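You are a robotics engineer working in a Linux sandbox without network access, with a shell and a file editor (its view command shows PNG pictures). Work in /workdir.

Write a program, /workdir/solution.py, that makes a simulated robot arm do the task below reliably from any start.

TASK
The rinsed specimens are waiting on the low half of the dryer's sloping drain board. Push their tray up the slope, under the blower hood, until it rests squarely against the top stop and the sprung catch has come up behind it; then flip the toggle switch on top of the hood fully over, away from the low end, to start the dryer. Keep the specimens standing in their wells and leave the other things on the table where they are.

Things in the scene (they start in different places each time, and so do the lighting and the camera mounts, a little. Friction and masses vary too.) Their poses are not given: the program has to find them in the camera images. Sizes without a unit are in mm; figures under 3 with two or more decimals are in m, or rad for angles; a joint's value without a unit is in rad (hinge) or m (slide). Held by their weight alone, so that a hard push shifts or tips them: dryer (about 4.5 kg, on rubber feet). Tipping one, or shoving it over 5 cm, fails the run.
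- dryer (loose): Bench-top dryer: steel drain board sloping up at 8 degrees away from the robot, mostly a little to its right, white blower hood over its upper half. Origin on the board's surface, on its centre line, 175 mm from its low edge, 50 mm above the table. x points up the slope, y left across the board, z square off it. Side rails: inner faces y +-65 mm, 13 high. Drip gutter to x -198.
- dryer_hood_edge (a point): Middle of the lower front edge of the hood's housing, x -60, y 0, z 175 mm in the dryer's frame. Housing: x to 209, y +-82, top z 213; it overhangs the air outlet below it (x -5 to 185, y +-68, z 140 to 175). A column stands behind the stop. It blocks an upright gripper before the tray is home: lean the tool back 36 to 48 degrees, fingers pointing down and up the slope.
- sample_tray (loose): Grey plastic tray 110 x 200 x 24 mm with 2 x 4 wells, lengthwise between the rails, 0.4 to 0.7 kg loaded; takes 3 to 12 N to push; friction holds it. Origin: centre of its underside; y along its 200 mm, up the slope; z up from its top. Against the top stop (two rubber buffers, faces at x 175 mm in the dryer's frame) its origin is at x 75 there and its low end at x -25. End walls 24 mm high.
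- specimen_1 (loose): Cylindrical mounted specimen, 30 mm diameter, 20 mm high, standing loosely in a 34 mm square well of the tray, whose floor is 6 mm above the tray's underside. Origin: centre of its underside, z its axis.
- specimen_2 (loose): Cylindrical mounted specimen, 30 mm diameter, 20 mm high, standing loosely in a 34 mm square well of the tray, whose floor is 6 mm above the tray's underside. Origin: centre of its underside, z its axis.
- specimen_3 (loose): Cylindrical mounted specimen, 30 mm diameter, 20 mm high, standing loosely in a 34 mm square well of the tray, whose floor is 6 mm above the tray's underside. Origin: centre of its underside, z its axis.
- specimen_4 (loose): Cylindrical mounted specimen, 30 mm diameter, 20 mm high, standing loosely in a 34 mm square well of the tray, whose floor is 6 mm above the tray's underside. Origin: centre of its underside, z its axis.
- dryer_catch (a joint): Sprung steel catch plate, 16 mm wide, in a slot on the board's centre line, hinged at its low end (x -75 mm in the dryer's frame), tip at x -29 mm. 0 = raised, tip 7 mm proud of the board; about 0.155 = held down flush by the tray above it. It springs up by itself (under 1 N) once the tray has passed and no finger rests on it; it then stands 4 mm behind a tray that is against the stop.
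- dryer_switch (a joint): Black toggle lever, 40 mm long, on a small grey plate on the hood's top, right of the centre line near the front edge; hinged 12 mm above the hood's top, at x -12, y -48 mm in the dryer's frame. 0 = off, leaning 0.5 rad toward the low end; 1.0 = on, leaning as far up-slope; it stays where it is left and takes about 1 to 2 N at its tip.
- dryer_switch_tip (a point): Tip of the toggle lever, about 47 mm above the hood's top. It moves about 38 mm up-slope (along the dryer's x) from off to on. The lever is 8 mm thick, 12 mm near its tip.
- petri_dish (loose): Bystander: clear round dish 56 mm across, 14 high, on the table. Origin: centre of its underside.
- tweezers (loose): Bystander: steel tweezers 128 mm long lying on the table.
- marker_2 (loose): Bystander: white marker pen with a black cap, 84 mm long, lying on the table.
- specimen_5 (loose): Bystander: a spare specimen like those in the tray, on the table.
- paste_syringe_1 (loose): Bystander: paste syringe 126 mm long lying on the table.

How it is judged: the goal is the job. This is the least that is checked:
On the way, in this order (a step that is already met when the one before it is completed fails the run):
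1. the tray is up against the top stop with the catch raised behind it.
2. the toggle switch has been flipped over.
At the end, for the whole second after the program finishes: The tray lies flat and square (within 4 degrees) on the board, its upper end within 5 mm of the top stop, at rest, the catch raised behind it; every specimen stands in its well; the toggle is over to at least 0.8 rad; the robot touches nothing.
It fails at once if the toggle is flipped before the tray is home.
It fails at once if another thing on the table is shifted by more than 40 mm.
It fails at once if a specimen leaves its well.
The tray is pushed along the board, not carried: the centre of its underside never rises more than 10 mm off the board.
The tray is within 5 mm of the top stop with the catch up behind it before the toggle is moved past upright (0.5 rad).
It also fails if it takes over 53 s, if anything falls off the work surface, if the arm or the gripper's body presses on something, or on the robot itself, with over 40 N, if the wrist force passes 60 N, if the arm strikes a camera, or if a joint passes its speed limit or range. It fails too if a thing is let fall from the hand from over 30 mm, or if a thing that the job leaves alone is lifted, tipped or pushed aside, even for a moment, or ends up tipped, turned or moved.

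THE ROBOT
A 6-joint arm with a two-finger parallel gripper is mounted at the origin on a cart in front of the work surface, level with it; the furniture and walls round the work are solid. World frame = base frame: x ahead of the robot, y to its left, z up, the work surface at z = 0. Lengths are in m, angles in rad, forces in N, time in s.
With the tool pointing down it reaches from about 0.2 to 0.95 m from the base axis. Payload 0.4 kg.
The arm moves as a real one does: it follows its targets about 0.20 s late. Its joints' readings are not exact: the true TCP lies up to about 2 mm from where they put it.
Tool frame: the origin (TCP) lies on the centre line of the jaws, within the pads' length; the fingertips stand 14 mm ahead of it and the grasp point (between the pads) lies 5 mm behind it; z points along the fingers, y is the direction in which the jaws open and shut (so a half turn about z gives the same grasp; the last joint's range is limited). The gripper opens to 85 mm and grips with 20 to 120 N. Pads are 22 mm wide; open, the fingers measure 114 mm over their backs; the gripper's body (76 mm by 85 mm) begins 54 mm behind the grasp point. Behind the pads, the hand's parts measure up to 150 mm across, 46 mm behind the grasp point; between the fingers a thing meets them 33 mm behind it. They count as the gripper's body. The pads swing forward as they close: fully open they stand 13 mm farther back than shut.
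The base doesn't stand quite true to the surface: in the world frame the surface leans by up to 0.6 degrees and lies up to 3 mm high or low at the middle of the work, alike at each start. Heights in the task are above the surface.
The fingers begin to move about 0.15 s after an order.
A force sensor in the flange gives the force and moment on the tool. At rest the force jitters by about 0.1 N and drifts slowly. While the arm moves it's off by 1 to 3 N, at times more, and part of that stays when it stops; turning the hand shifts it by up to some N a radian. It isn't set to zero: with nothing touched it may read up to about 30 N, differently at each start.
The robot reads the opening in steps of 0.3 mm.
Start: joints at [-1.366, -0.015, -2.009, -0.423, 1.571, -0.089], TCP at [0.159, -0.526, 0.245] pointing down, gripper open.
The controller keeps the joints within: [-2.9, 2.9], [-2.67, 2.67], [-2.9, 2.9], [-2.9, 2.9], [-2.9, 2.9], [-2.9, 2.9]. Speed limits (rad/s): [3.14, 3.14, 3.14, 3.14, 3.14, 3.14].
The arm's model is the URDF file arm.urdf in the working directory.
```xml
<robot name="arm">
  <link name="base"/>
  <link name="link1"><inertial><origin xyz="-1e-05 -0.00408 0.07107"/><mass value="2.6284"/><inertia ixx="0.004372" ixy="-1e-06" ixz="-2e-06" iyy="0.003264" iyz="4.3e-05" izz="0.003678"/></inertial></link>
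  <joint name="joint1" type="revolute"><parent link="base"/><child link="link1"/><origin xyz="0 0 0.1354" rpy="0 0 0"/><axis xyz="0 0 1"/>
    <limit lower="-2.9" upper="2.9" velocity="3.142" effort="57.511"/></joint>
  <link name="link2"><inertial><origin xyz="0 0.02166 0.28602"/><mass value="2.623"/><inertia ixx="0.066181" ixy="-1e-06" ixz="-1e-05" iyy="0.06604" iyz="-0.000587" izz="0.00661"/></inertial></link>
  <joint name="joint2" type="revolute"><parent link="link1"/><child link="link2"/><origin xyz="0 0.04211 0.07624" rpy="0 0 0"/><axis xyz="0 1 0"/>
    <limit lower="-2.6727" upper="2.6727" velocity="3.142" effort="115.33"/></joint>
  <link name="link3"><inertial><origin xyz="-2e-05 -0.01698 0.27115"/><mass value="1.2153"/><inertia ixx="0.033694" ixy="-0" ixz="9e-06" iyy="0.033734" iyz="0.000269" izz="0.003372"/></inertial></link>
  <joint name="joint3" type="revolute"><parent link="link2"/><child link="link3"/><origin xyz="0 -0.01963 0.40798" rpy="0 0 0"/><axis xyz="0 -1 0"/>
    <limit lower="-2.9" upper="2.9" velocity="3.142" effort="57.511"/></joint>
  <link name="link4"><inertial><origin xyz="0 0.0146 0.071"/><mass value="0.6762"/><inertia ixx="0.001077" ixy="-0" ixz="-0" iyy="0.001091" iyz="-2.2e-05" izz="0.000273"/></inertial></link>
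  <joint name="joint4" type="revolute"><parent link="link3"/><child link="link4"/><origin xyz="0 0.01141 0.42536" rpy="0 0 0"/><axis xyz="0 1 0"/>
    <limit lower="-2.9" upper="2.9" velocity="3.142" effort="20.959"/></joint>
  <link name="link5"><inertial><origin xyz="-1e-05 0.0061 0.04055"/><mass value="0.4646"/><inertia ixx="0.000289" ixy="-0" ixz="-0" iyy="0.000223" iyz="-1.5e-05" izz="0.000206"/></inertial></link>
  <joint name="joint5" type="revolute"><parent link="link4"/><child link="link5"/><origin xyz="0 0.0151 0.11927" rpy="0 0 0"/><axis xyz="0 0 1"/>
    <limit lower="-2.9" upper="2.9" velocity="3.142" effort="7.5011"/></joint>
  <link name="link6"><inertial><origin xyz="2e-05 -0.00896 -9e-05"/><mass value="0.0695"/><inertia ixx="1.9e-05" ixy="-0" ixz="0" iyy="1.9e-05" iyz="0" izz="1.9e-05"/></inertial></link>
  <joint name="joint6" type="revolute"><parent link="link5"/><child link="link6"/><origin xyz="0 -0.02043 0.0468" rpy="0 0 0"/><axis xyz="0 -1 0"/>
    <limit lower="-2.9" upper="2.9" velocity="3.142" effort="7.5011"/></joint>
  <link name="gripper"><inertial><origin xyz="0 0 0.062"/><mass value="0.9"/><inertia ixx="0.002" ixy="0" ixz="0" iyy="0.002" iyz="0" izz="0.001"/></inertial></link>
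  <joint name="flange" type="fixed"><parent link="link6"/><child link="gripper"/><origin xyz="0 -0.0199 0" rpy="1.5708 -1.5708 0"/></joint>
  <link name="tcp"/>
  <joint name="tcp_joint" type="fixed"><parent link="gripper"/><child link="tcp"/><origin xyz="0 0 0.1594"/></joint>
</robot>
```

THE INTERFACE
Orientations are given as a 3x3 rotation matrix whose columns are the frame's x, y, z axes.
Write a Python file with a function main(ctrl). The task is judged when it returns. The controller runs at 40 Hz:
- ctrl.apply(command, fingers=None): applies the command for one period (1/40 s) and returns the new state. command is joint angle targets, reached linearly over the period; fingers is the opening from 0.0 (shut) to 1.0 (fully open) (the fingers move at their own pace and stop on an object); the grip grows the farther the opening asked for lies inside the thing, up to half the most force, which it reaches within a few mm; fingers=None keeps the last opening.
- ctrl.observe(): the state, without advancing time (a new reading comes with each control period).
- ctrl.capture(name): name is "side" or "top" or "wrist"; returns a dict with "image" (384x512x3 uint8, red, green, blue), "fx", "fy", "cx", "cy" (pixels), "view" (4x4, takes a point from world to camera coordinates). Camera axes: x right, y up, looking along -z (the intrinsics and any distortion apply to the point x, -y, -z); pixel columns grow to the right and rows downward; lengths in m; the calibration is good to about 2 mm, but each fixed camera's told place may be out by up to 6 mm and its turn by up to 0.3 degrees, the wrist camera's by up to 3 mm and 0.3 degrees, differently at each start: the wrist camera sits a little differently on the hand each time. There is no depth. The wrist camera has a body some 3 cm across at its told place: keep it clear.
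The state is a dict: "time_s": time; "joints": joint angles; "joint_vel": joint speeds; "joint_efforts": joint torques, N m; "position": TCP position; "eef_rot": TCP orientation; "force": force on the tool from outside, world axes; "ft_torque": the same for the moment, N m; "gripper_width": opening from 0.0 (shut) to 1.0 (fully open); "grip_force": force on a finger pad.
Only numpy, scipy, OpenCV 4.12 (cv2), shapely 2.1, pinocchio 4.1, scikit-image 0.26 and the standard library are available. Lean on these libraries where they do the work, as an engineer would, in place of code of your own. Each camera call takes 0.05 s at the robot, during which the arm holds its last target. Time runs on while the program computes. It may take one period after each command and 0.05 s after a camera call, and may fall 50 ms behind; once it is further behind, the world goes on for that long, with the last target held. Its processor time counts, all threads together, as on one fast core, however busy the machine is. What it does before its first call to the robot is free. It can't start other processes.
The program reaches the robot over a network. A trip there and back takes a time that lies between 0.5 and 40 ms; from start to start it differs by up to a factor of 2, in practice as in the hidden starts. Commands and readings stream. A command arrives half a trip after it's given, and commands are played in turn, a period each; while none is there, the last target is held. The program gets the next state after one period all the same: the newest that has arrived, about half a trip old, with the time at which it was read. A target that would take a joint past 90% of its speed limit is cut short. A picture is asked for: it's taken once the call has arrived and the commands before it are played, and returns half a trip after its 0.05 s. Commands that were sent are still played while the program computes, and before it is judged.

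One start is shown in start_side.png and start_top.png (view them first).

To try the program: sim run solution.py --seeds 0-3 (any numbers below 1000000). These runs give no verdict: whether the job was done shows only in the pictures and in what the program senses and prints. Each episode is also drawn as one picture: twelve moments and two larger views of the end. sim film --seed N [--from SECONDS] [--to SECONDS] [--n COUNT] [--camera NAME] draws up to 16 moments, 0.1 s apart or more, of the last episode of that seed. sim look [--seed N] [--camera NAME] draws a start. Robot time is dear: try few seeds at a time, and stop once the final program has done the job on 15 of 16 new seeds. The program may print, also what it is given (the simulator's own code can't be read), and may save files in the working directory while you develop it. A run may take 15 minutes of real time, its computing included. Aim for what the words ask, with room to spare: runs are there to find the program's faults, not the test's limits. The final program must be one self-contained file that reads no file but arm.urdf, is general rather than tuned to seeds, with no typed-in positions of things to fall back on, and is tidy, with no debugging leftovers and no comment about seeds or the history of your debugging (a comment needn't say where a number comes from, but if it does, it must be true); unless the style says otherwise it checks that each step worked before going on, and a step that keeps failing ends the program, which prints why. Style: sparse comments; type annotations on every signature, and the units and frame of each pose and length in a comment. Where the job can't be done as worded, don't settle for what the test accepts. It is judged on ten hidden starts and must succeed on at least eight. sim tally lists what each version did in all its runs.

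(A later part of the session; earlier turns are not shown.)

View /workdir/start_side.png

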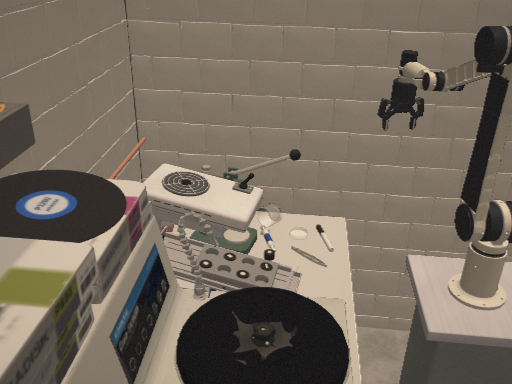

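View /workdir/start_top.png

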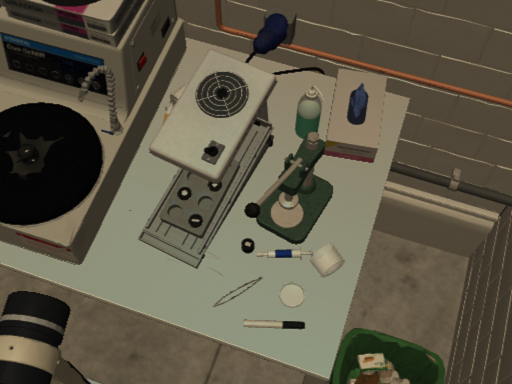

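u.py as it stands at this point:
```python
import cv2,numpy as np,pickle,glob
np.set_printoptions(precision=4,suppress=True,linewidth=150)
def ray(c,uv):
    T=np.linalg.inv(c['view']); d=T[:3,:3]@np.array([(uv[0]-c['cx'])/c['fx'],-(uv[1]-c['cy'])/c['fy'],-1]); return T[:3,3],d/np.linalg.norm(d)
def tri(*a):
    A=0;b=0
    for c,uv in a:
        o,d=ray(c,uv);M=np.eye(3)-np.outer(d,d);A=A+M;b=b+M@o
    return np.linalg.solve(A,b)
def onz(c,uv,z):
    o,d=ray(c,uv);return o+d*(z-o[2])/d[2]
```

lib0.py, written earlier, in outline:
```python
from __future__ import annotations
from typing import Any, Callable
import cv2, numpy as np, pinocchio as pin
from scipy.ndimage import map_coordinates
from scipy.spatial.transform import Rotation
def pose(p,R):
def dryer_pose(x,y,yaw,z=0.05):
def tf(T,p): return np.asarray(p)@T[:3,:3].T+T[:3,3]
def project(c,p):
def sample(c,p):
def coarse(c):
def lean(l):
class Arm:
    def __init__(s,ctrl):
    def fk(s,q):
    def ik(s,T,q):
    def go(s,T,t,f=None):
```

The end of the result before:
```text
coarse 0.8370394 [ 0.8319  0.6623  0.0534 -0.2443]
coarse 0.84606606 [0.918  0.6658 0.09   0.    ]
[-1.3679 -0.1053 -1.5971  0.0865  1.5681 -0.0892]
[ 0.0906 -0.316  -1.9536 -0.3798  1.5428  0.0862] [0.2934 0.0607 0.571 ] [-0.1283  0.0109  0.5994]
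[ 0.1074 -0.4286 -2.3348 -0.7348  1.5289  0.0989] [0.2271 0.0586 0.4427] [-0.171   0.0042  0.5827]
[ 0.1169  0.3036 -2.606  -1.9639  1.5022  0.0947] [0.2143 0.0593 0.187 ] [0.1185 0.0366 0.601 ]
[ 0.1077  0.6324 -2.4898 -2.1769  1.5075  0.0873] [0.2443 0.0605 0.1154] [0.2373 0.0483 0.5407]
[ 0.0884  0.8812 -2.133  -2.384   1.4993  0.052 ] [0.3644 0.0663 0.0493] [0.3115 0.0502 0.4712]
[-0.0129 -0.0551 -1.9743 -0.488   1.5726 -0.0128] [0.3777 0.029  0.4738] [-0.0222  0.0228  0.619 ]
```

```bash
cd /workdir; sim run ex1.py --seeds 5-6; python -c "
from u import *
F=sorted(glob.glob('d/ex_*'))
for k,g in enumerate(F):
    d=pickle.load(open(g,'rb'))
    I=[cv2.resize(d[f'w{i}']['image'][...,::-1],None,fx=1.75,fy=1.75,interpolation=cv2.INTER_CUBIC) for i in range(4)]
    cv2.imwrite(f'w{k}.png',np.vstack([np.hstack(I[:2]),np.hstack(I[2:])]))
"
```

View /workdir/w0.png

View /workdir/w1.png

```text
seed 5: ran (11.15 s, 0.39 s of it while the program computed)
  peaks (forces smoothed over 0.04 s; joint_speed as a share of its limit): {'wrist_N': 1.19, 'joint_speed': 0.36}
  printed:
    coarse 0.84273803 [ 0.8587  0.6793  0.0821 -0.192 ]
    [ 0.0007 -0.     -0.0001 -0.0001 -0.0002 -0.0001] [-0.0001  0.0004 -0.    ] [ -1.2071 -20.3911  -4.8642]
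    [-0.0003 -0.0001 -0.0003 -0.0001 -0.      0.    ] [-0.     -0.0001 -0.0001] [ -1.708  -19.3938  -6.0918]
    [-0.0001  0.0003 -0.0001 -0.0001 -0.     -0.0001] [-0.0001 -0.0001 -0.0001] [ -1.4446 -19.647   -6.8886]
seed 6: ran (11.12 s, 0.4 s of it while the program computed)
  peaks (forces smoothed over 0.04 s; joint_speed as a share of its limit): {'wrist_N': 1.1, 'joint_speed': 0.35}
  printed:
    coarse 0.812661 [ 0.8574  0.664   0.0566 -0.1745]
    [ 0.0006 -0.     -0.0001 -0.0001 -0.0002 -0.0002] [-0.0001  0.0003 -0.    ] [-11.9269  17.7383   0.6119]
    [-0.0002 -0.0001 -0.0003 -0.0001 -0.      0.    ] [-0.     -0.0001 -0.0001] [-11.5348  19.0619   0.38  ]
    [-0.      0.0003 -0.0001 -0.0001 -0.     -0.0001] [-0.0001 -0.     -0.0001] [-11.1543  18.7961   1.0487]
seed 5 drawn, picture: /workdir/pics/film_4_5.png
seed 6 drawn, picture: /workdir/pics/film_4_6.png
2 run
```

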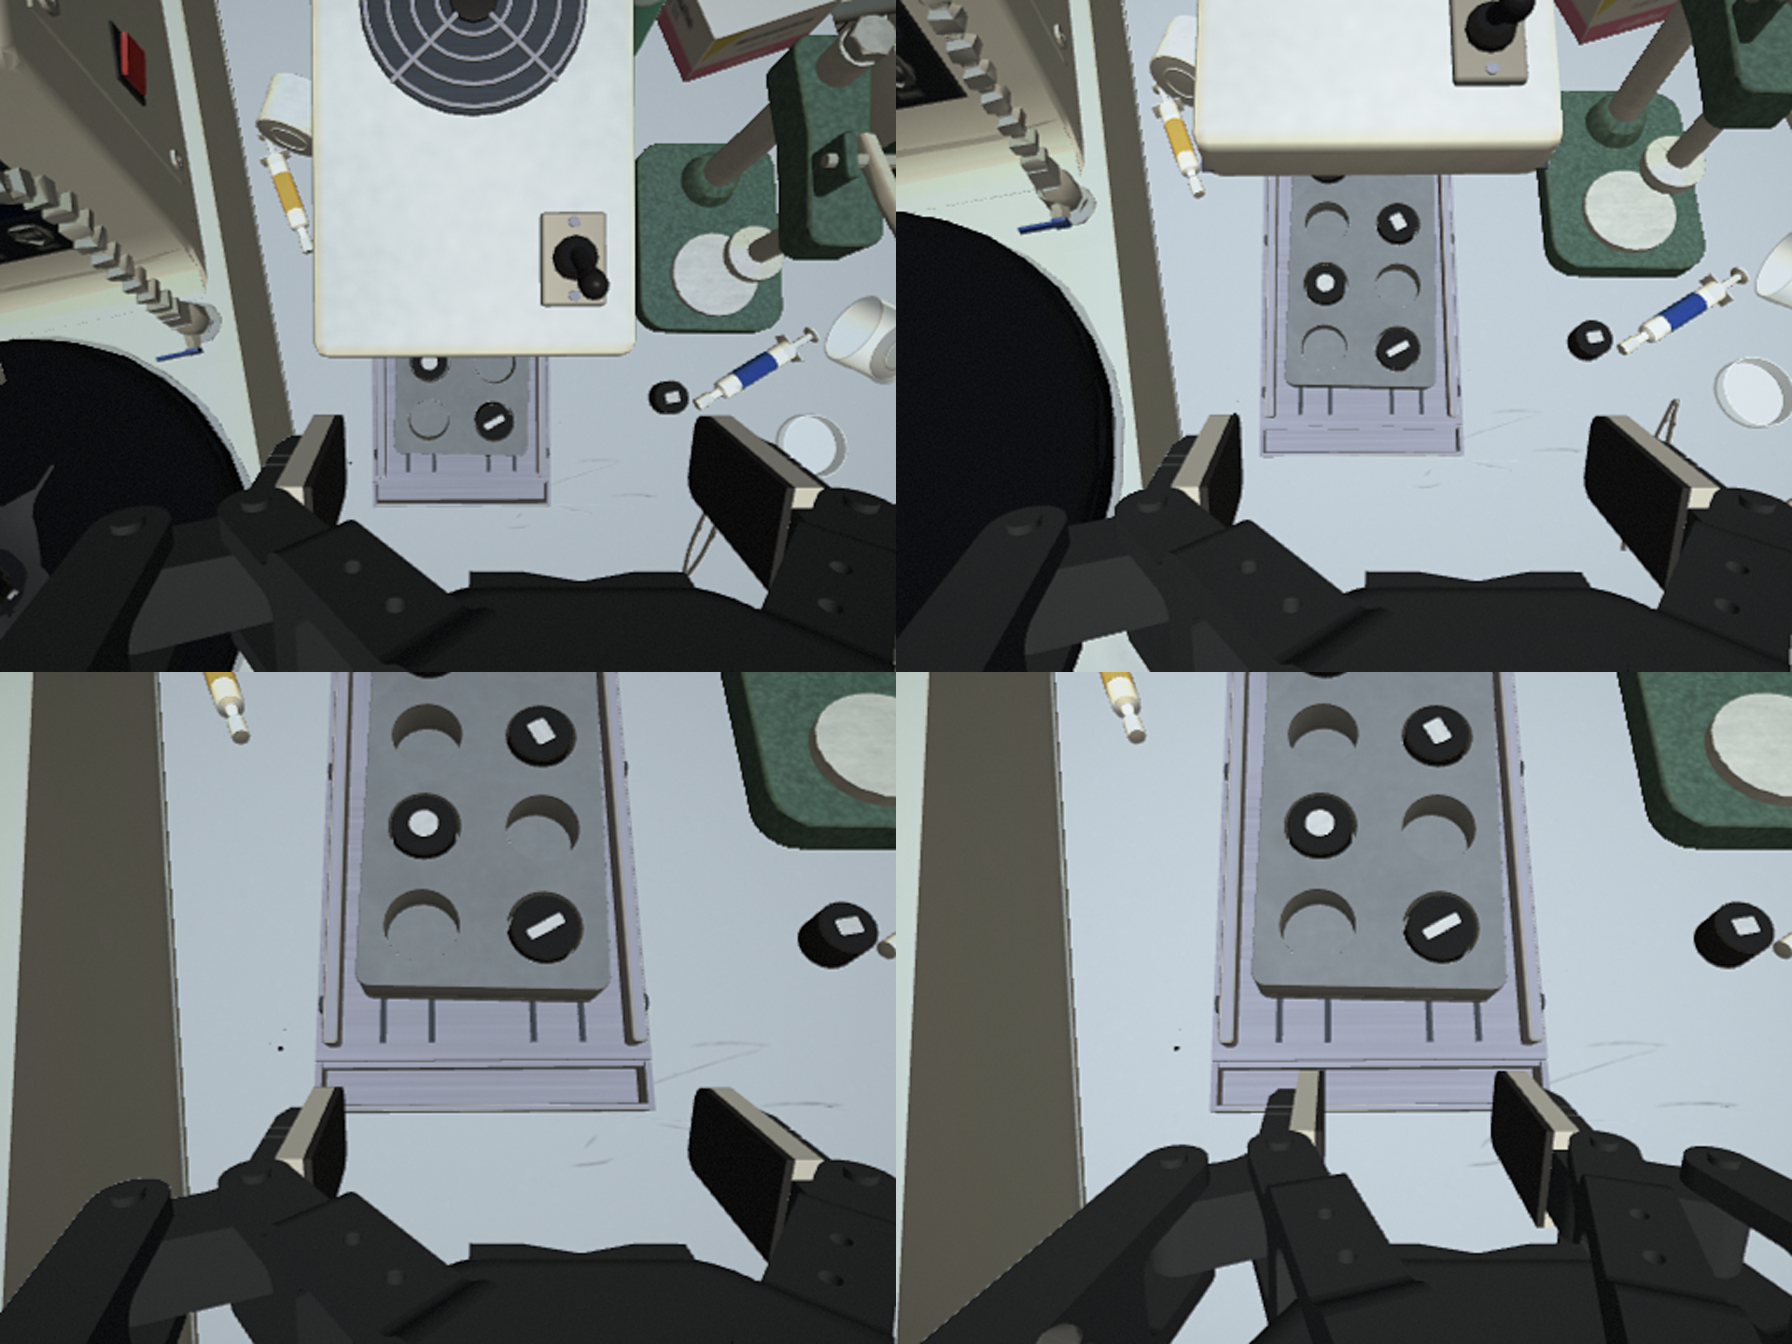

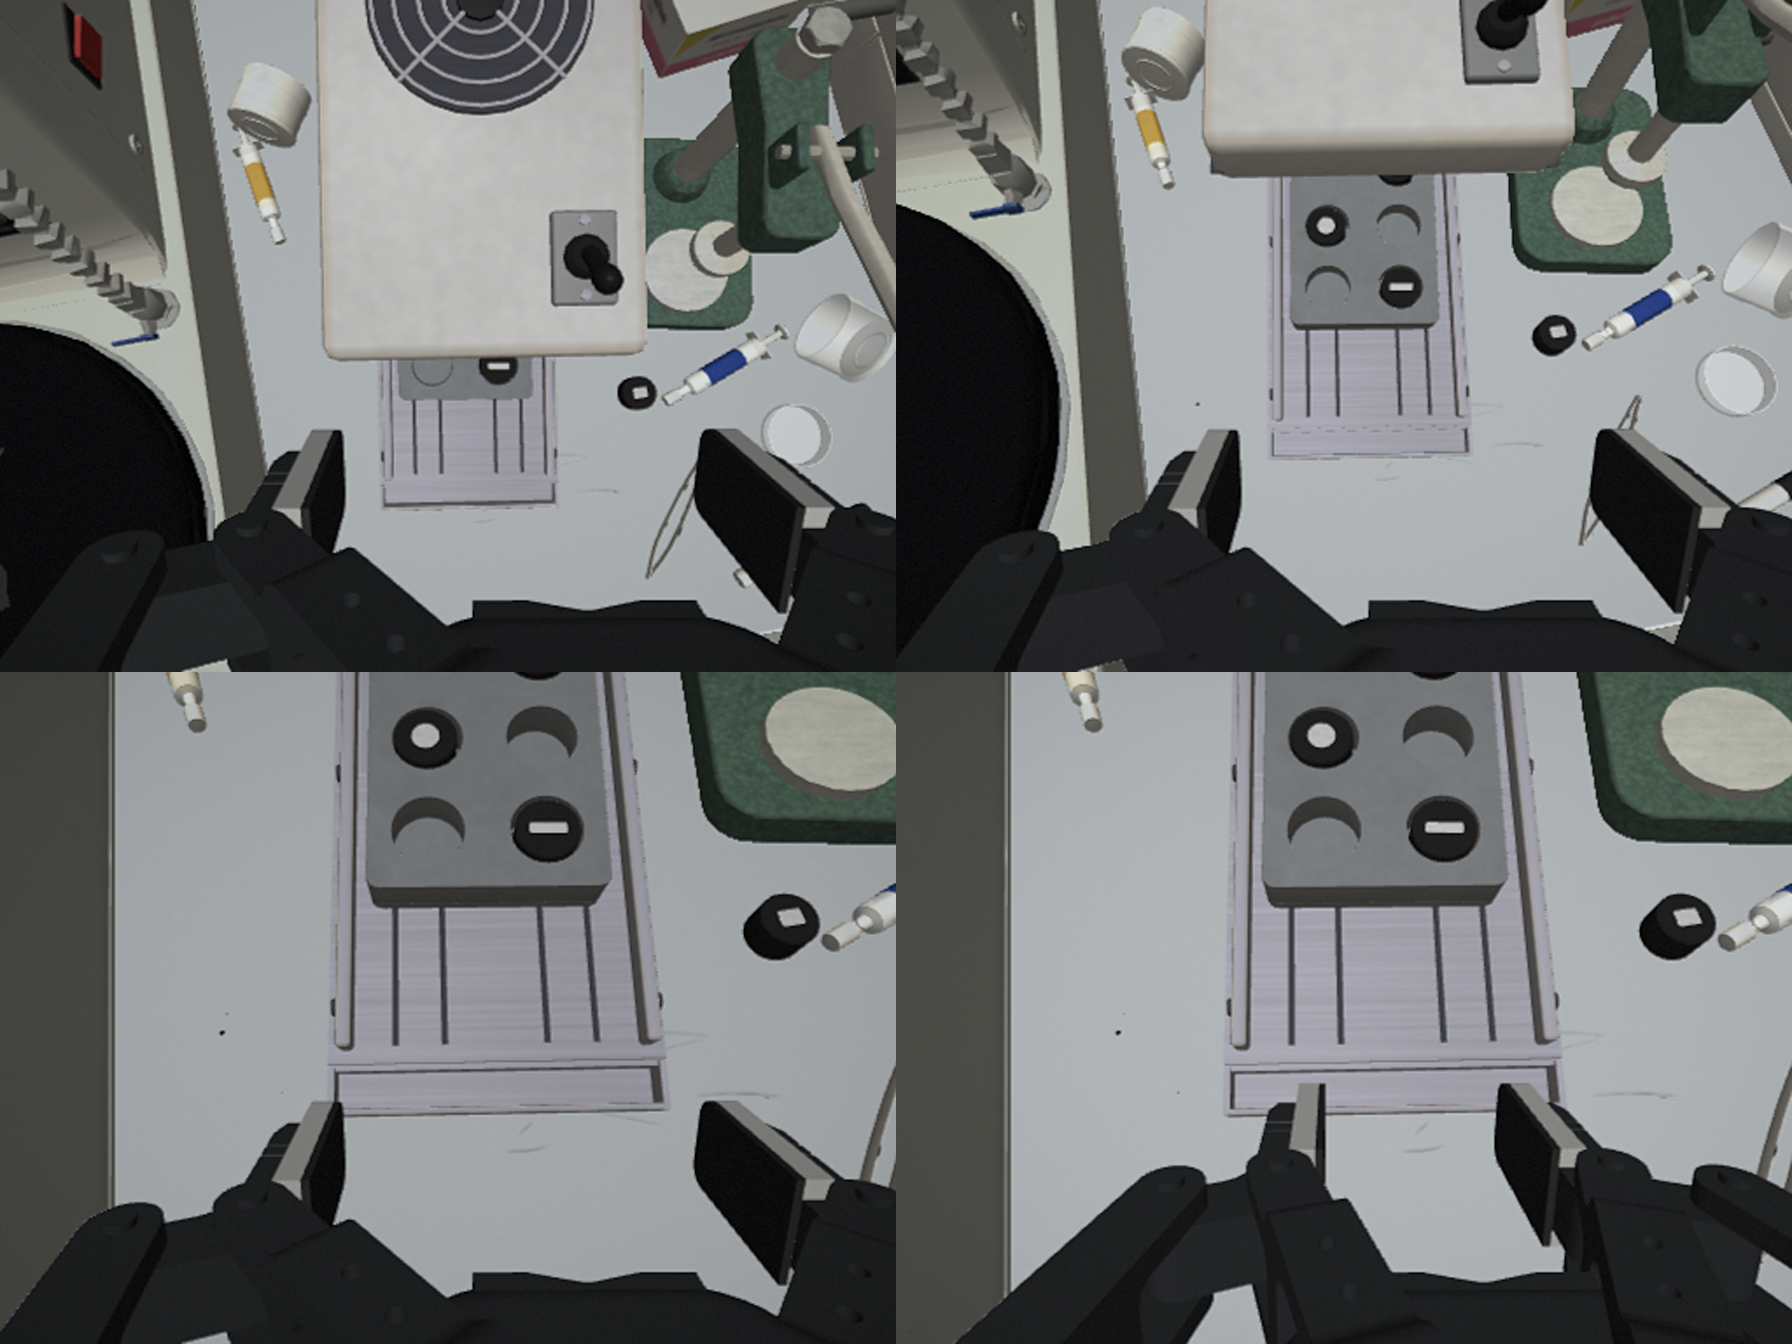

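```bash
cd /workdir; cat > r.py <<'E'
from u import *
from lib0 import *
def rect(c,D,z,x0,x1,y0=.1,st=.00025):
    X,Y=np.meshgrid(np.arange(x1,x0,-st),np.arange(y0,-y0,-st),indexing='ij')
    uv=project(c,tf(D,np.stack([X,Y,np.full_like(X,z)],-1))).astype(np.float32)
    im=cv2.remap(c['image'][...,::-1].copy(),uv[...,0],uv[...,1],cv2.INTER_CUBIC)
    for x in np.arange(-.2,.21,.02):
        r=int(round((x1-x)/st));cv2.line(im,(0,r),(25,r),(0,0,255));cv2.putText(im,f'{x*1e3:.0f}',(25,r),0,.4,(0,0,255))
    for y in np.arange(-.08,.09,.02):
        r=int(round((y0-y)/st));cv2.line(im,(r,0),(r,20),(0,0,255));cv2.putText(im,f'{y*1e3:.0f}',(r,30),0,.4,(0,0,255))
    return im
if __name__=='__main__':
    R=[]
    for g in sorted(glob.glob('d/ex_*')):
        d=pickle.load(open(g,'rb'));D=dryer_pose(*d['b'])
        R.append(np.vstack([rect(d['w0'],D,.213,-.07,.125),rect(d['w2'],D,0,-.21,-.06)]))
    cv2.imwrite('a.png',np.hstack(R))
E
python r.py
```

View /workdir/a.png

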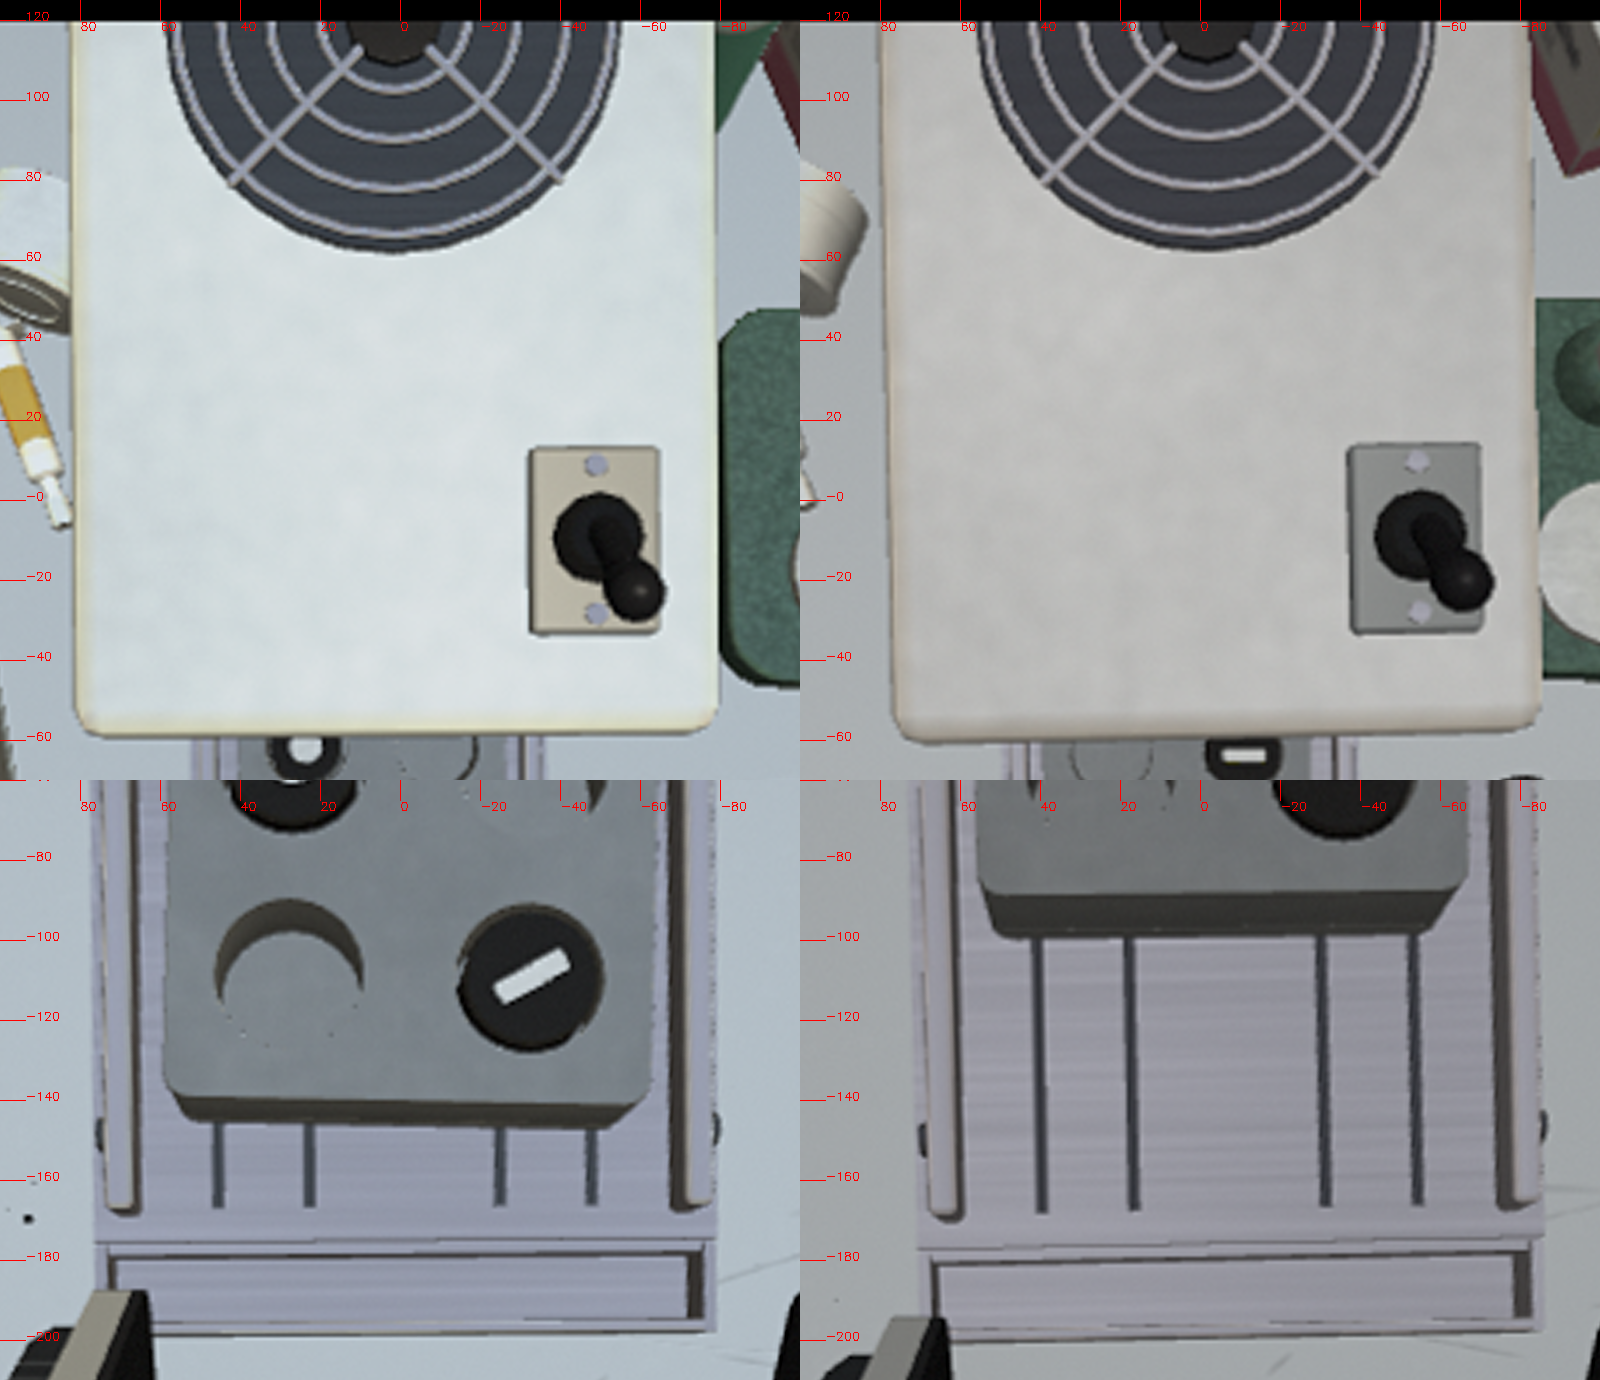

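```bash
cd /workdir; cat > solution.py <<'E'
"""Push the specimen tray up the dryer's drain board to its stop, then switch the dryer on.

Lengths are in m, angles in rad, forces in N and times in s. Poses are 4x4 matrices.
World frame: the robot's base. Dryer frame: on the board, x up the slope, y left, z off it.
Tool frame: at the TCP, z along the fingers, y across the jaws, x toward the wrist camera.
"""
from __future__ import annotations

from typing import Any, Callable

import cv2
import numpy as np
import pinocchio as pin
from scipy.ndimage import map_coordinates
from scipy.spatial.transform import Rotation, Slerp

Array = np.ndarray
Camera = dict[str, Any]
Point = tuple[float, float, float] | Array

PERIOD = 1 / 40
SETTLE = 0.4
ATTEMPTS = 2

# The dryer's shape: m, dryer frame.
SLOPE = np.radians(8)
BOARD_HEIGHT = 0.050  # of the origin above the table
GRILLE = np.array([0.116, 0.0, 0.213])
GRILLE_RADIUS = 0.0565
GROOVE_ENDS = np.array([-0.167, 0.0, 0.0])
GROOVE_OFFSETS = (0.024, 0.047)  # to either side of the centre line
TRAY_HOME = -0.025  # x of the tray's low end when it is against the stop
CATCH_TIP = -0.029
SWITCH_HINGE = np.array([-0.012, -0.048, 0.225])
LEVER_LENGTH = 0.040
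KNOB_RADIUS = 0.006
LEVER_UPRIGHT = 0.5  # rad from off

# Points of the hand: m, tool frame.
TCP = np.zeros(3)
PUSH_EDGE = np.array([0.011, 0.0, 0.012])  # leading edge of the half-open fingertips
FINGER_BACK = np.array([0.0, 0.007, 0.014])  # outer edge of a shut fingertip
PAD_WIDTH = 0.022
PUSH_OPENING = 0.52  # share of full opening; the fingers straddle the catch

# Leans from the board's normal. The larger keeps the wrist camera off the hood, but brings the
# wrist close to the table, so it is used only at the top of the push.
LOW_LEAN = np.radians(28)
HIGH_LEAN = np.radians(45)

# Places of the TCP and heights of the pushing edge: m, dryer frame.
HOOD_VIEW = (-0.03, 0.0, 0.36)
HOOD_FRONT = (-0.19, 0.0, 0.30)
BOARD_VIEW = (-0.21, 0.0, 0.12)
HOME_VIEW = (-0.13, 0.0, 0.06)
PUSH_HEIGHT = 0.020
TRAVEL_HEIGHT = 0.45  # m, world frame

# Changes of the wrist force: N.
BUMP_FORCE = 20.0
TOUCH_FORCE = 3.0
SEAT_FORCE = 6.0
SWITCH_FORCE = 5.0


class StepFailed(Exception):
    """A step of the job did not work."""


def pose(position: Point, rotation: Array) -> Array:
    result = np.eye(4)
    result[:3, :3], result[:3, 3] = rotation, position
    return result


def transform(frame: Array, points: Point) -> Array:
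    """Points (m, last axis xyz) of a frame, expressed in its parent."""
    return np.asarray(points) @ frame[:3, :3].T + frame[:3, 3]


def dryer_frame(yaw: float, mark: Array, seen_at: Array) -> Array:
    """World pose of a dryer whose `mark` (m, dryer frame) lies over `seen_at` (m, world)."""
    rotation = Rotation.from_euler("ZY", [yaw, -SLOPE]).as_matrix()
    x, y, _ = seen_at - rotation @ mark
    return pose((x, y, BOARD_HEIGHT), rotation)


def hand_pose(dryer: Array, position: Point, lean: float, spin: float = 0.0) -> Array:
    """World pose of a hand at `position` (m, dryer frame), its fingers leaning up the slope."""
    return dryer @ pose(position, Rotation.from_euler("YXZ", [-lean, np.pi, spin]).as_matrix())


def plane_grid(xs: Array, ys: Array, z: float) -> Array:
    """Points (m) of a plane: rows follow xs, columns follow ys."""
    return np.stack(np.broadcast_arrays(xs[:, None], ys[None, :], z), axis=-1)


def span(half: float, step: float) -> Array:
    count = round(half / step)
    return np.arange(-count, count + 1) * step


def brightness(camera: Camera, points: Array) -> Array:
    """Grey levels that the camera sees at `points` (m, world frame)."""
    x, y, z = np.moveaxis(transform(camera["view"], points), -1, 0)
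    pixels = [camera["cy"] + camera["fy"] * y / z, camera["cx"] - camera["fx"] * x / z]
    grey = cv2.cvtColor(camera["image"], cv2.COLOR_RGB2GRAY).astype(np.float32)
    return map_coordinates(grey, pixels, order=1, mode="nearest")


def match(camera: Camera, grid: Array, pattern: Array, mask: Array, name: str) -> Array:
    """The point of `grid` (m, world frame) on which the pattern is centred."""
    scores = cv2.matchTemplate(brightness(camera, grid), pattern.astype(np.float32),
                               cv2.TM_CCOEFF_NORMED, mask=mask.astype(np.float32))
    scores[~(np.abs(scores) <= 1)] = 0
    if scores.max() < 0.55:
        raise StepFailed(f"cannot see {name} (match {scores.max():.2f})")
    row, column = np.unravel_index(scores.argmax(), scores.shape)
    return grid[row + pattern.shape[0] // 2, column + pattern.shape[1] // 2]


def find_grille(camera: Camera, centre: Array, reach: float, step: float) -> Array:
    """Centre (m, world) of the hood's dark fan grille, sought in the xy plane of pose `centre`."""
    outer = GRILLE_RADIUS + 0.018
    radius = np.hypot(*np.meshgrid(span(outer, step), span(outer, step)))
    window = span(outer + reach, step)
    grid = transform(centre, plane_grid(window, window, 0.0))
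    return match(camera, grid, radius > GRILLE_RADIUS, radius < outer, "the hood's grille")


def refind_grille(camera: Camera, dryer: Array) -> Array:
    """Centre (m, world) of the grille near where the dryer's world pose puts it."""
    return find_grille(camera, dryer @ pose(GRILLE, np.eye(3)), 0.025, 0.0005)


def find_groove_ends(camera: Camera, dryer: Array) -> Array:
    """Middle (m, world) of the low ends of the board's four dark grooves."""
    step, length, width, reach = 0.0005, 0.009, 0.058, 0.02
    x, y = np.meshgrid(span(length, step), span(width, step), indexing="ij")
    off_groove = np.min([np.abs(np.abs(y) - offset) for offset in GROOVE_OFFSETS], axis=0)
    pattern = (x < 0) | (off_groove > 0.0016)
    grid = GROOVE_ENDS + plane_grid(span(length + reach, step), span(width + reach, step), 0.0)
    return match(camera, transform(dryer, grid), pattern, x > -0.006, "the board's grooves")


def find_dryer(camera: Camera) -> Array:
    """Rough world pose of the dryer: the grille places it and the switch plate turns it."""
    height = transform(dryer_frame(0.0, GRILLE, np.zeros(3)), GRILLE)[2]
    grille = find_grille(camera, pose((0.65, 0.0, height), np.eye(3)), 0.35, 0.003)
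    patch = plane_grid(np.arange(-0.052, 0.05, 0.002), span(0.074, 0.002), GRILLE[2])
    bare = np.any(np.abs(patch - SWITCH_HINGE)[..., :2] > (0.023, 0.016), axis=-1)
    frames = [dryer_frame(yaw, GRILLE, grille) for yaw in np.radians(np.arange(-60, 61))]
    scores = [np.corrcoef(brightness(camera, transform(frame, patch)).ravel(), bare.ravel())[0, 1]
              for frame in frames]
    if max(scores) < 0.5:
        raise StepFailed(f"cannot see the switch plate (match {max(scores):.2f})")
    return frames[int(np.argmax(scores))]


def find_tray_end(camera: Camera, dryer: Array) -> tuple[float, float]:
    """The tray's low end: its x (m) and its turn (rad) in the dryer frame."""
    xs = np.arange(GROOVE_ENDS[0], TRAY_HOME + 0.012, 0.00025)
    side, gap = 0.0355, 8
    feet = []
    for y in (side, -side):
        strip = plane_grid(xs, y + span(0.005, 0.001), 0.0)
        profile = np.log1p(brightness(camera, transform(dryer, strip)).mean(axis=1))
        drop = profile[:-gap] - profile[gap:]
        dark = np.flatnonzero(drop > 0.2)
        if not dark.size:
            raise StepFailed("cannot see the tray's low end")
        feet.append(xs[dark[0] + drop[dark[0]:dark[0] + gap].argmax() + gap // 2])
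    return float(np.mean(feet)), float(np.arctan2(feet[1] - feet[0], 2 * side))


def find_switch_angle(camera: Camera, hood: Array) -> float:
    """The toggle's angle (rad from off), from how far its black knob reaches up the slope."""
    height = SWITCH_HINGE[2] + LEVER_LENGTH * np.cos(LEVER_UPRIGHT)
    xs = SWITCH_HINGE[0] + span(0.035, 0.00025)
    strip = plane_grid(xs, SWITCH_HINGE[1] + span(0.003, 0.001), height)
    profile = brightness(camera, transform(hood, strip)).min(axis=1)
    black = np.flatnonzero(profile < 0.35 * profile.max())
    if not black.size:
        raise StepFailed("cannot see the toggle")
    throw = xs[black[-1]] - KNOB_RADIUS - SWITCH_HINGE[0]
    return LEVER_UPRIGHT + float(np.arcsin(np.clip(throw / LEVER_LENGTH, -1, 1)))


class Arm:
    """Guarded motions. Poses are in the world frame; `point` (m, tool frame) is what they place."""

    def __init__(self, ctrl: Any) -> None:
        self.model = pin.buildModelFromUrdf("arm.urdf")
        self.data = self.model.createData()
        self.tcp = self.model.getFrameId("tcp")
        self.ctrl = ctrl
        self.state = ctrl.observe()
        self.target = np.array(self.state["joints"])
        self.opening = 1.0
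        self.rest_force = np.array(self.state["force"])

    def forward(self, joints: Array) -> Array:
        pin.framesForwardKinematics(self.model, self.data, joints)
        return self.data.oMf[self.tcp].homogeneous

    def inverse(self, goal: Array) -> Array:
        joints = self.target
        for _ in range(100):
            error = pin.log6(pin.SE3(self.forward(joints)).actInv(pin.SE3(goal))).vector
            if np.linalg.norm(error) < 1e-6:
                if np.all(np.abs(joints) < self.model.upperPositionLimit - 0.02):
                    return joints
                break
            jacobian = pin.computeFrameJacobian(self.model, self.data, joints, self.tcp)
            change = np.linalg.lstsq(jacobian, error, rcond=1e-4)[0]
            joints = joints + change / max(1.0, np.abs(change).max() / 0.3)
        raise StepFailed(f"cannot reach {np.round(goal[:3, 3], 3)}")

    def where(self, point: Array, frame: Array) -> Array:
        """Measured place (m) of a point of the hand in the frame whose world pose is given."""
        tool = pose(self.state["position"], self.state["eef_rot"])
        return transform(np.linalg.inv(frame) @ tool, point)

    def load(self) -> Array:
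        """Force on the hand (N, world axes) since the last tare."""
        return self.state["force"] - self.rest_force

    def step(self, joints: Array) -> None:
        self.target = joints
        self.state = self.ctrl.apply(joints, self.opening)

    def wait(self, seconds: float = SETTLE) -> None:
        for _ in range(round(seconds / PERIOD)):
            self.step(self.target)

    def tare(self) -> None:
        self.wait()
        self.rest_force = np.array(self.state["force"])

    def look(self) -> Camera:
        self.tare()
        return self.ctrl.capture("wrist")

    def follow(self, path: Callable[[float], Array], shares: Array,
               stop: Callable[[], bool] | None) -> bool:
        """Play a joint path; returns whether `stop` ended it early."""
        for share in shares:
            self.step(path(share))
            bumped = np.linalg.norm(self.load()) > BUMP_FORCE + SEAT_FORCE * (stop is not None)
            if bumped or (stop is not None and stop()):
                # The arm trails its target, so aim at where it is to halt it at once.
                self.step(np.array(self.state["joints"]))
                if bumped:
                    raise StepFailed(f"ran into something at {np.round(self.state['position'], 3)}")
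                return True
        return False

    def swing(self, goal: Array, seconds: float) -> None:
        """Move the TCP to `goal` along a straight line of the joints."""
        start, end = self.target, self.inverse(goal)
        self.follow(lambda share: start + share * (end - start), eased(seconds), None)

    def line(self, goal: Array, point: Array) -> Callable[[float], Array]:
        offset = pose(point, np.eye(3))
        start = self.forward(self.target) @ offset
        turn = Slerp([0, 1], Rotation.from_matrix([start[:3, :3], goal[:3, :3]]))

        def joints_at(share: float) -> Array:
            position = start[:3, 3] + share * (goal[:3, 3] - start[:3, 3])
            return self.inverse(pose(position, turn(share).as_matrix()) @ np.linalg.inv(offset))

        return joints_at

    def move(self, goal: Array, seconds: float, point: Array = TCP) -> None:
        self.follow(self.line(goal, point), eased(seconds), None)

    def probe(self, goal: Array, speed: float, point: Array, force: float) -> bool:
        """Creep toward `goal` at `speed` (m/s); returns whether `force` (N) opposed it."""
        travel = goal[:3, 3] - transform(self.forward(self.target), point)
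        distance = np.linalg.norm(travel)
        shares = np.linspace(0, 1, int(distance / speed / PERIOD) + 2)[1:]
        return self.follow(self.line(goal, point), shares,
                           lambda: -self.load() @ travel / distance > force)


def eased(seconds: float) -> Array:
    """Share of a motion done at each period, starting and ending at rest."""
    return (1 - np.cos(np.linspace(0, np.pi, round(seconds / PERIOD) + 1)[1:])) / 2


def survey(arm: Arm) -> tuple[Array, Array, float]:
    """World poses of the dryer, one exact at the board and one at the hood, and the x (m, dryer
    frame) of the tray's low end."""
    rough = find_dryer(arm.ctrl.capture("top"))
    raised = arm.forward(arm.target)
    raised[2, 3] = TRAVEL_HEIGHT
    arm.move(raised, 1.1)
    arm.swing(hand_pose(rough, HOOD_VIEW, LOW_LEAN), 2.2)
    grille = refind_grille(arm.look(), rough)
    arm.move(hand_pose(rough, HOOD_FRONT, LOW_LEAN), 0.9)
    arm.move(hand_pose(rough, BOARD_VIEW, LOW_LEAN), 1.1)
    camera = arm.look()
    grooves = find_groove_ends(camera, rough)
    yaw = np.arctan2(grille[1] - grooves[1], grille[0] - grooves[0])
    board = dryer_frame(yaw, GROOVE_ENDS, grooves)
    tray_end, turn = find_tray_end(camera, board)
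    print(f"dryer at {np.round(board[:2, 3], 4)} m, yaw {np.degrees(yaw):.1f} deg; "
          f"tray's end at {tray_end * 1e3:.1f} mm, turned {np.degrees(turn):.1f} deg")
    return board, dryer_frame(yaw, GRILLE, grille), tray_end


def push_pose(board: Array, x: float, height: float = PUSH_HEIGHT) -> Array:
    """World pose of the pushing edge at `x` and `height` (m, dryer frame)."""
    lean = np.interp(x, [-0.10, TRAY_HOME - 0.012], [LOW_LEAN, HIGH_LEAN])
    return hand_pose(board, (x, 0.0, height), lean)


def start_push(arm: Arm, board: Array, tray_end: float) -> float:
    """Get behind the tray, make room there and feel the board; returns its z (m, dryer frame)."""
    clear = max(tray_end - 0.012, -0.125)
    arm.opening = PUSH_OPENING
    arm.move(push_pose(board, tray_end - 0.012, 0.045), 0.9, PUSH_EDGE)
    arm.move(push_pose(board, tray_end - 0.012), 0.7, PUSH_EDGE)
    if tray_end < clear + 0.008:
        arm.move(push_pose(board, clear + 0.008), 1.5, PUSH_EDGE)
        arm.move(push_pose(board, clear), 0.3, PUSH_EDGE)
    arm.tare()
    heel = PUSH_EDGE - (PAD_WIDTH, 0.0, 0.0)
    if not arm.probe(push_pose(board, clear, 0.0), 0.006, PUSH_EDGE, TOUCH_FORCE):
        raise StepFailed("did not feel the board")
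    level = float(arm.where(heel, board)[2])
    print(f"board felt at z {level * 1e3:.1f} mm")
    arm.move(push_pose(board, clear, PUSH_HEIGHT + level), 0.4, PUSH_EDGE)
    return level


def seat_tray(arm: Arm, board: Array, height: float) -> None:
    """Push at `height` (m, dryer frame) until the stop is felt, then back away from the tray."""
    arm.tare()
    arm.move(push_pose(board, TRAY_HOME - 0.012, height), 3.0, PUSH_EDGE)
    sliding = -arm.load() @ board[:3, 0]
    felt = arm.probe(push_pose(board, TRAY_HOME + 0.009, height), 0.005, PUSH_EDGE,
                     sliding + SEAT_FORCE)
    arm.wait(0.2)
    reached = arm.where(PUSH_EDGE, board)[0]
    print(f"tray slid at {sliding:.1f} N; stop felt: {felt}, fingers at {reached * 1e3:.1f} mm")
    arm.move(push_pose(board, reached - 0.015, height), 0.5, PUSH_EDGE)
    arm.move(hand_pose(board, HOME_VIEW, np.radians(40)), 1.1)


def tray_is_home(camera: Camera, board: Array) -> bool:
    tray_end, turn = find_tray_end(camera, board)
    print(f"tray's end at {tray_end * 1e3:.1f} mm, turned {np.degrees(turn):.1f} deg")
    return abs(tray_end - TRAY_HOME) < 0.005 and abs(turn) < np.radians(3)


def push_tray_home(arm: Arm, board: Array, tray_end: float) -> float:
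    """Returns the z (m, dryer frame) at which the board was felt."""
    level = start_push(arm, board, tray_end)
    for _ in range(ATTEMPTS):
        seat_tray(arm, board, PUSH_HEIGHT + level)
        if tray_is_home(arm.look(), board):
            return level
        arm.move(push_pose(board, -0.10, PUSH_HEIGHT + level), 0.8, PUSH_EDGE)
    raise StepFailed("the tray is not home with the catch up behind it")


def flip_switch(arm: Arm, hood: Array) -> None:
    """Push the toggle over with the back of a shut finger, rising and falling with its knob."""

    def finger(x: float, z: float) -> Array:
        """World pose of the finger's edge at x, z (m, dryer axes) from the hinge."""
        return hand_pose(hood, SWITCH_HINGE + (x, 0.0, z), 0.0, -np.pi / 2)

    for _ in range(ATTEMPTS):
        arm.opening = 0.0
        arm.move(finger(-0.038, 0.075), 1.7, FINGER_BACK)
        arm.move(finger(-0.034, 0.021), 0.8, FINGER_BACK)
        arm.tare()
        arm.move(finger(-0.004, 0.030), 1.2, FINGER_BACK)
        felt = arm.probe(finger(0.019, 0.026), 0.010, FINGER_BACK, SWITCH_FORCE)
        reached = arm.where(FINGER_BACK, hood) - SWITCH_HINGE
        arm.move(finger(reached[0] - 0.012, 0.030), 0.4, FINGER_BACK)
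        arm.move(finger(-0.015, 0.075), 0.5, FINGER_BACK)
        arm.opening = 1.0
        arm.move(hand_pose(hood, HOOD_VIEW, LOW_LEAN), 1.6)
        angle = find_switch_angle(arm.look(), hood)
        print(f"toggle's end felt: {felt}, finger at {reached[0] * 1e3:.1f} mm; seen at {angle:.2f} rad")
        if angle > 0.85:
            return
    raise StepFailed("the toggle did not go fully over")


def main(ctrl: Any) -> None:
    arm = Arm(ctrl)
    try:
        board, hood, tray_end = survey(arm)
        hood[2, 3] += push_tray_home(arm, board, tray_end)
        arm.move(hand_pose(board, BOARD_VIEW, LOW_LEAN), 0.8)
        arm.move(hand_pose(board, HOOD_FRONT, LOW_LEAN), 0.9)
        flip_switch(arm, hood)
        print("done: the tray is home and the dryer is on")
    except StepFailed as failure:
        print(f"stopped: {failure}")
E
cat > wrap.txt <<'E'

_main=main
def main(ctrl):
    import pickle,time
    class W:
        log=[];caps=[]
        def observe(s): return ctrl.observe()
        def apply(s,q,f=None):
            st=ctrl.apply(q,f);s.log.append((q,st));return st
        def capture(s,n):
            c=ctrl.capture(n);s.caps.append((n,len(s.log),c));return c
    w=W()
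    try: _main(w)
    finally:
        name=f'd/run_{time.time_ns()}.pkl';print(name);pickle.dump((w.log,w.caps),open(name,'wb'))
E
cat > off.py <<'E'
from u import *
from solution import *
import solution as S, time
for g in sorted(glob.glob('d/ex_*')):
    d=pickle.load(open(g,'rb'));t=time.time();R=find_dryer(d['top']);print(R[:3,3],np.degrees(np.arctan2(R[1,0],R[0,0])),time.time()-t)
    t=time.time();gr=refind_grille(d['w0'],R);print(time.time()-t);go=find_groove_ends(d['w2'],R);yaw=np.arctan2(*(gr-go)[1::-1]);B=dryer_frame(yaw,GROOVE_ENDS,go);H=dryer_frame(yaw,GRILLE,gr)
    print(B[:3,3],H[:3,3],np.degrees(yaw),find_tray_end(d['w2'],B),find_switch_angle(d['w0'],H))
print(hand_pose(np.eye(4),(0,0,0),.5),hand_pose(np.eye(4),(0,0,0),0,-np.pi/2))
E
python off.py
```

```text
[0.6773 0.0823 0.05  ] -11.0 0.05336499214172363
0.025629281997680664
[0.6799 0.0827 0.05  ] [0.6814 0.0825 0.05  ] -10.318176044970162 (-0.146625, -0.03167953879931439) 0.34943172722331395
[0.6621 0.0568 0.05  ] -10.0 0.044609785079956055
0.02302694320678711
[0.6634 0.0534 0.05  ] [0.666 0.053 0.05 ] -8.641878206820472 (-0.09912499999999995, -0.017603815136679277) 0.34310712897953877
[[ 0.8776 -0.      0.4794  0.    ]
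 [ 0.     -1.     -0.      0.    ]
 [ 0.4794  0.     -0.8776  0.    ]
 [ 0.      0.      0.      1.    ]] [[ 0.  1.  0.  0.]
 [ 1. -0. -0.  0.]
 [-0.  0. -1.  0.]
 [ 0.  0.  0.  1.]]
```

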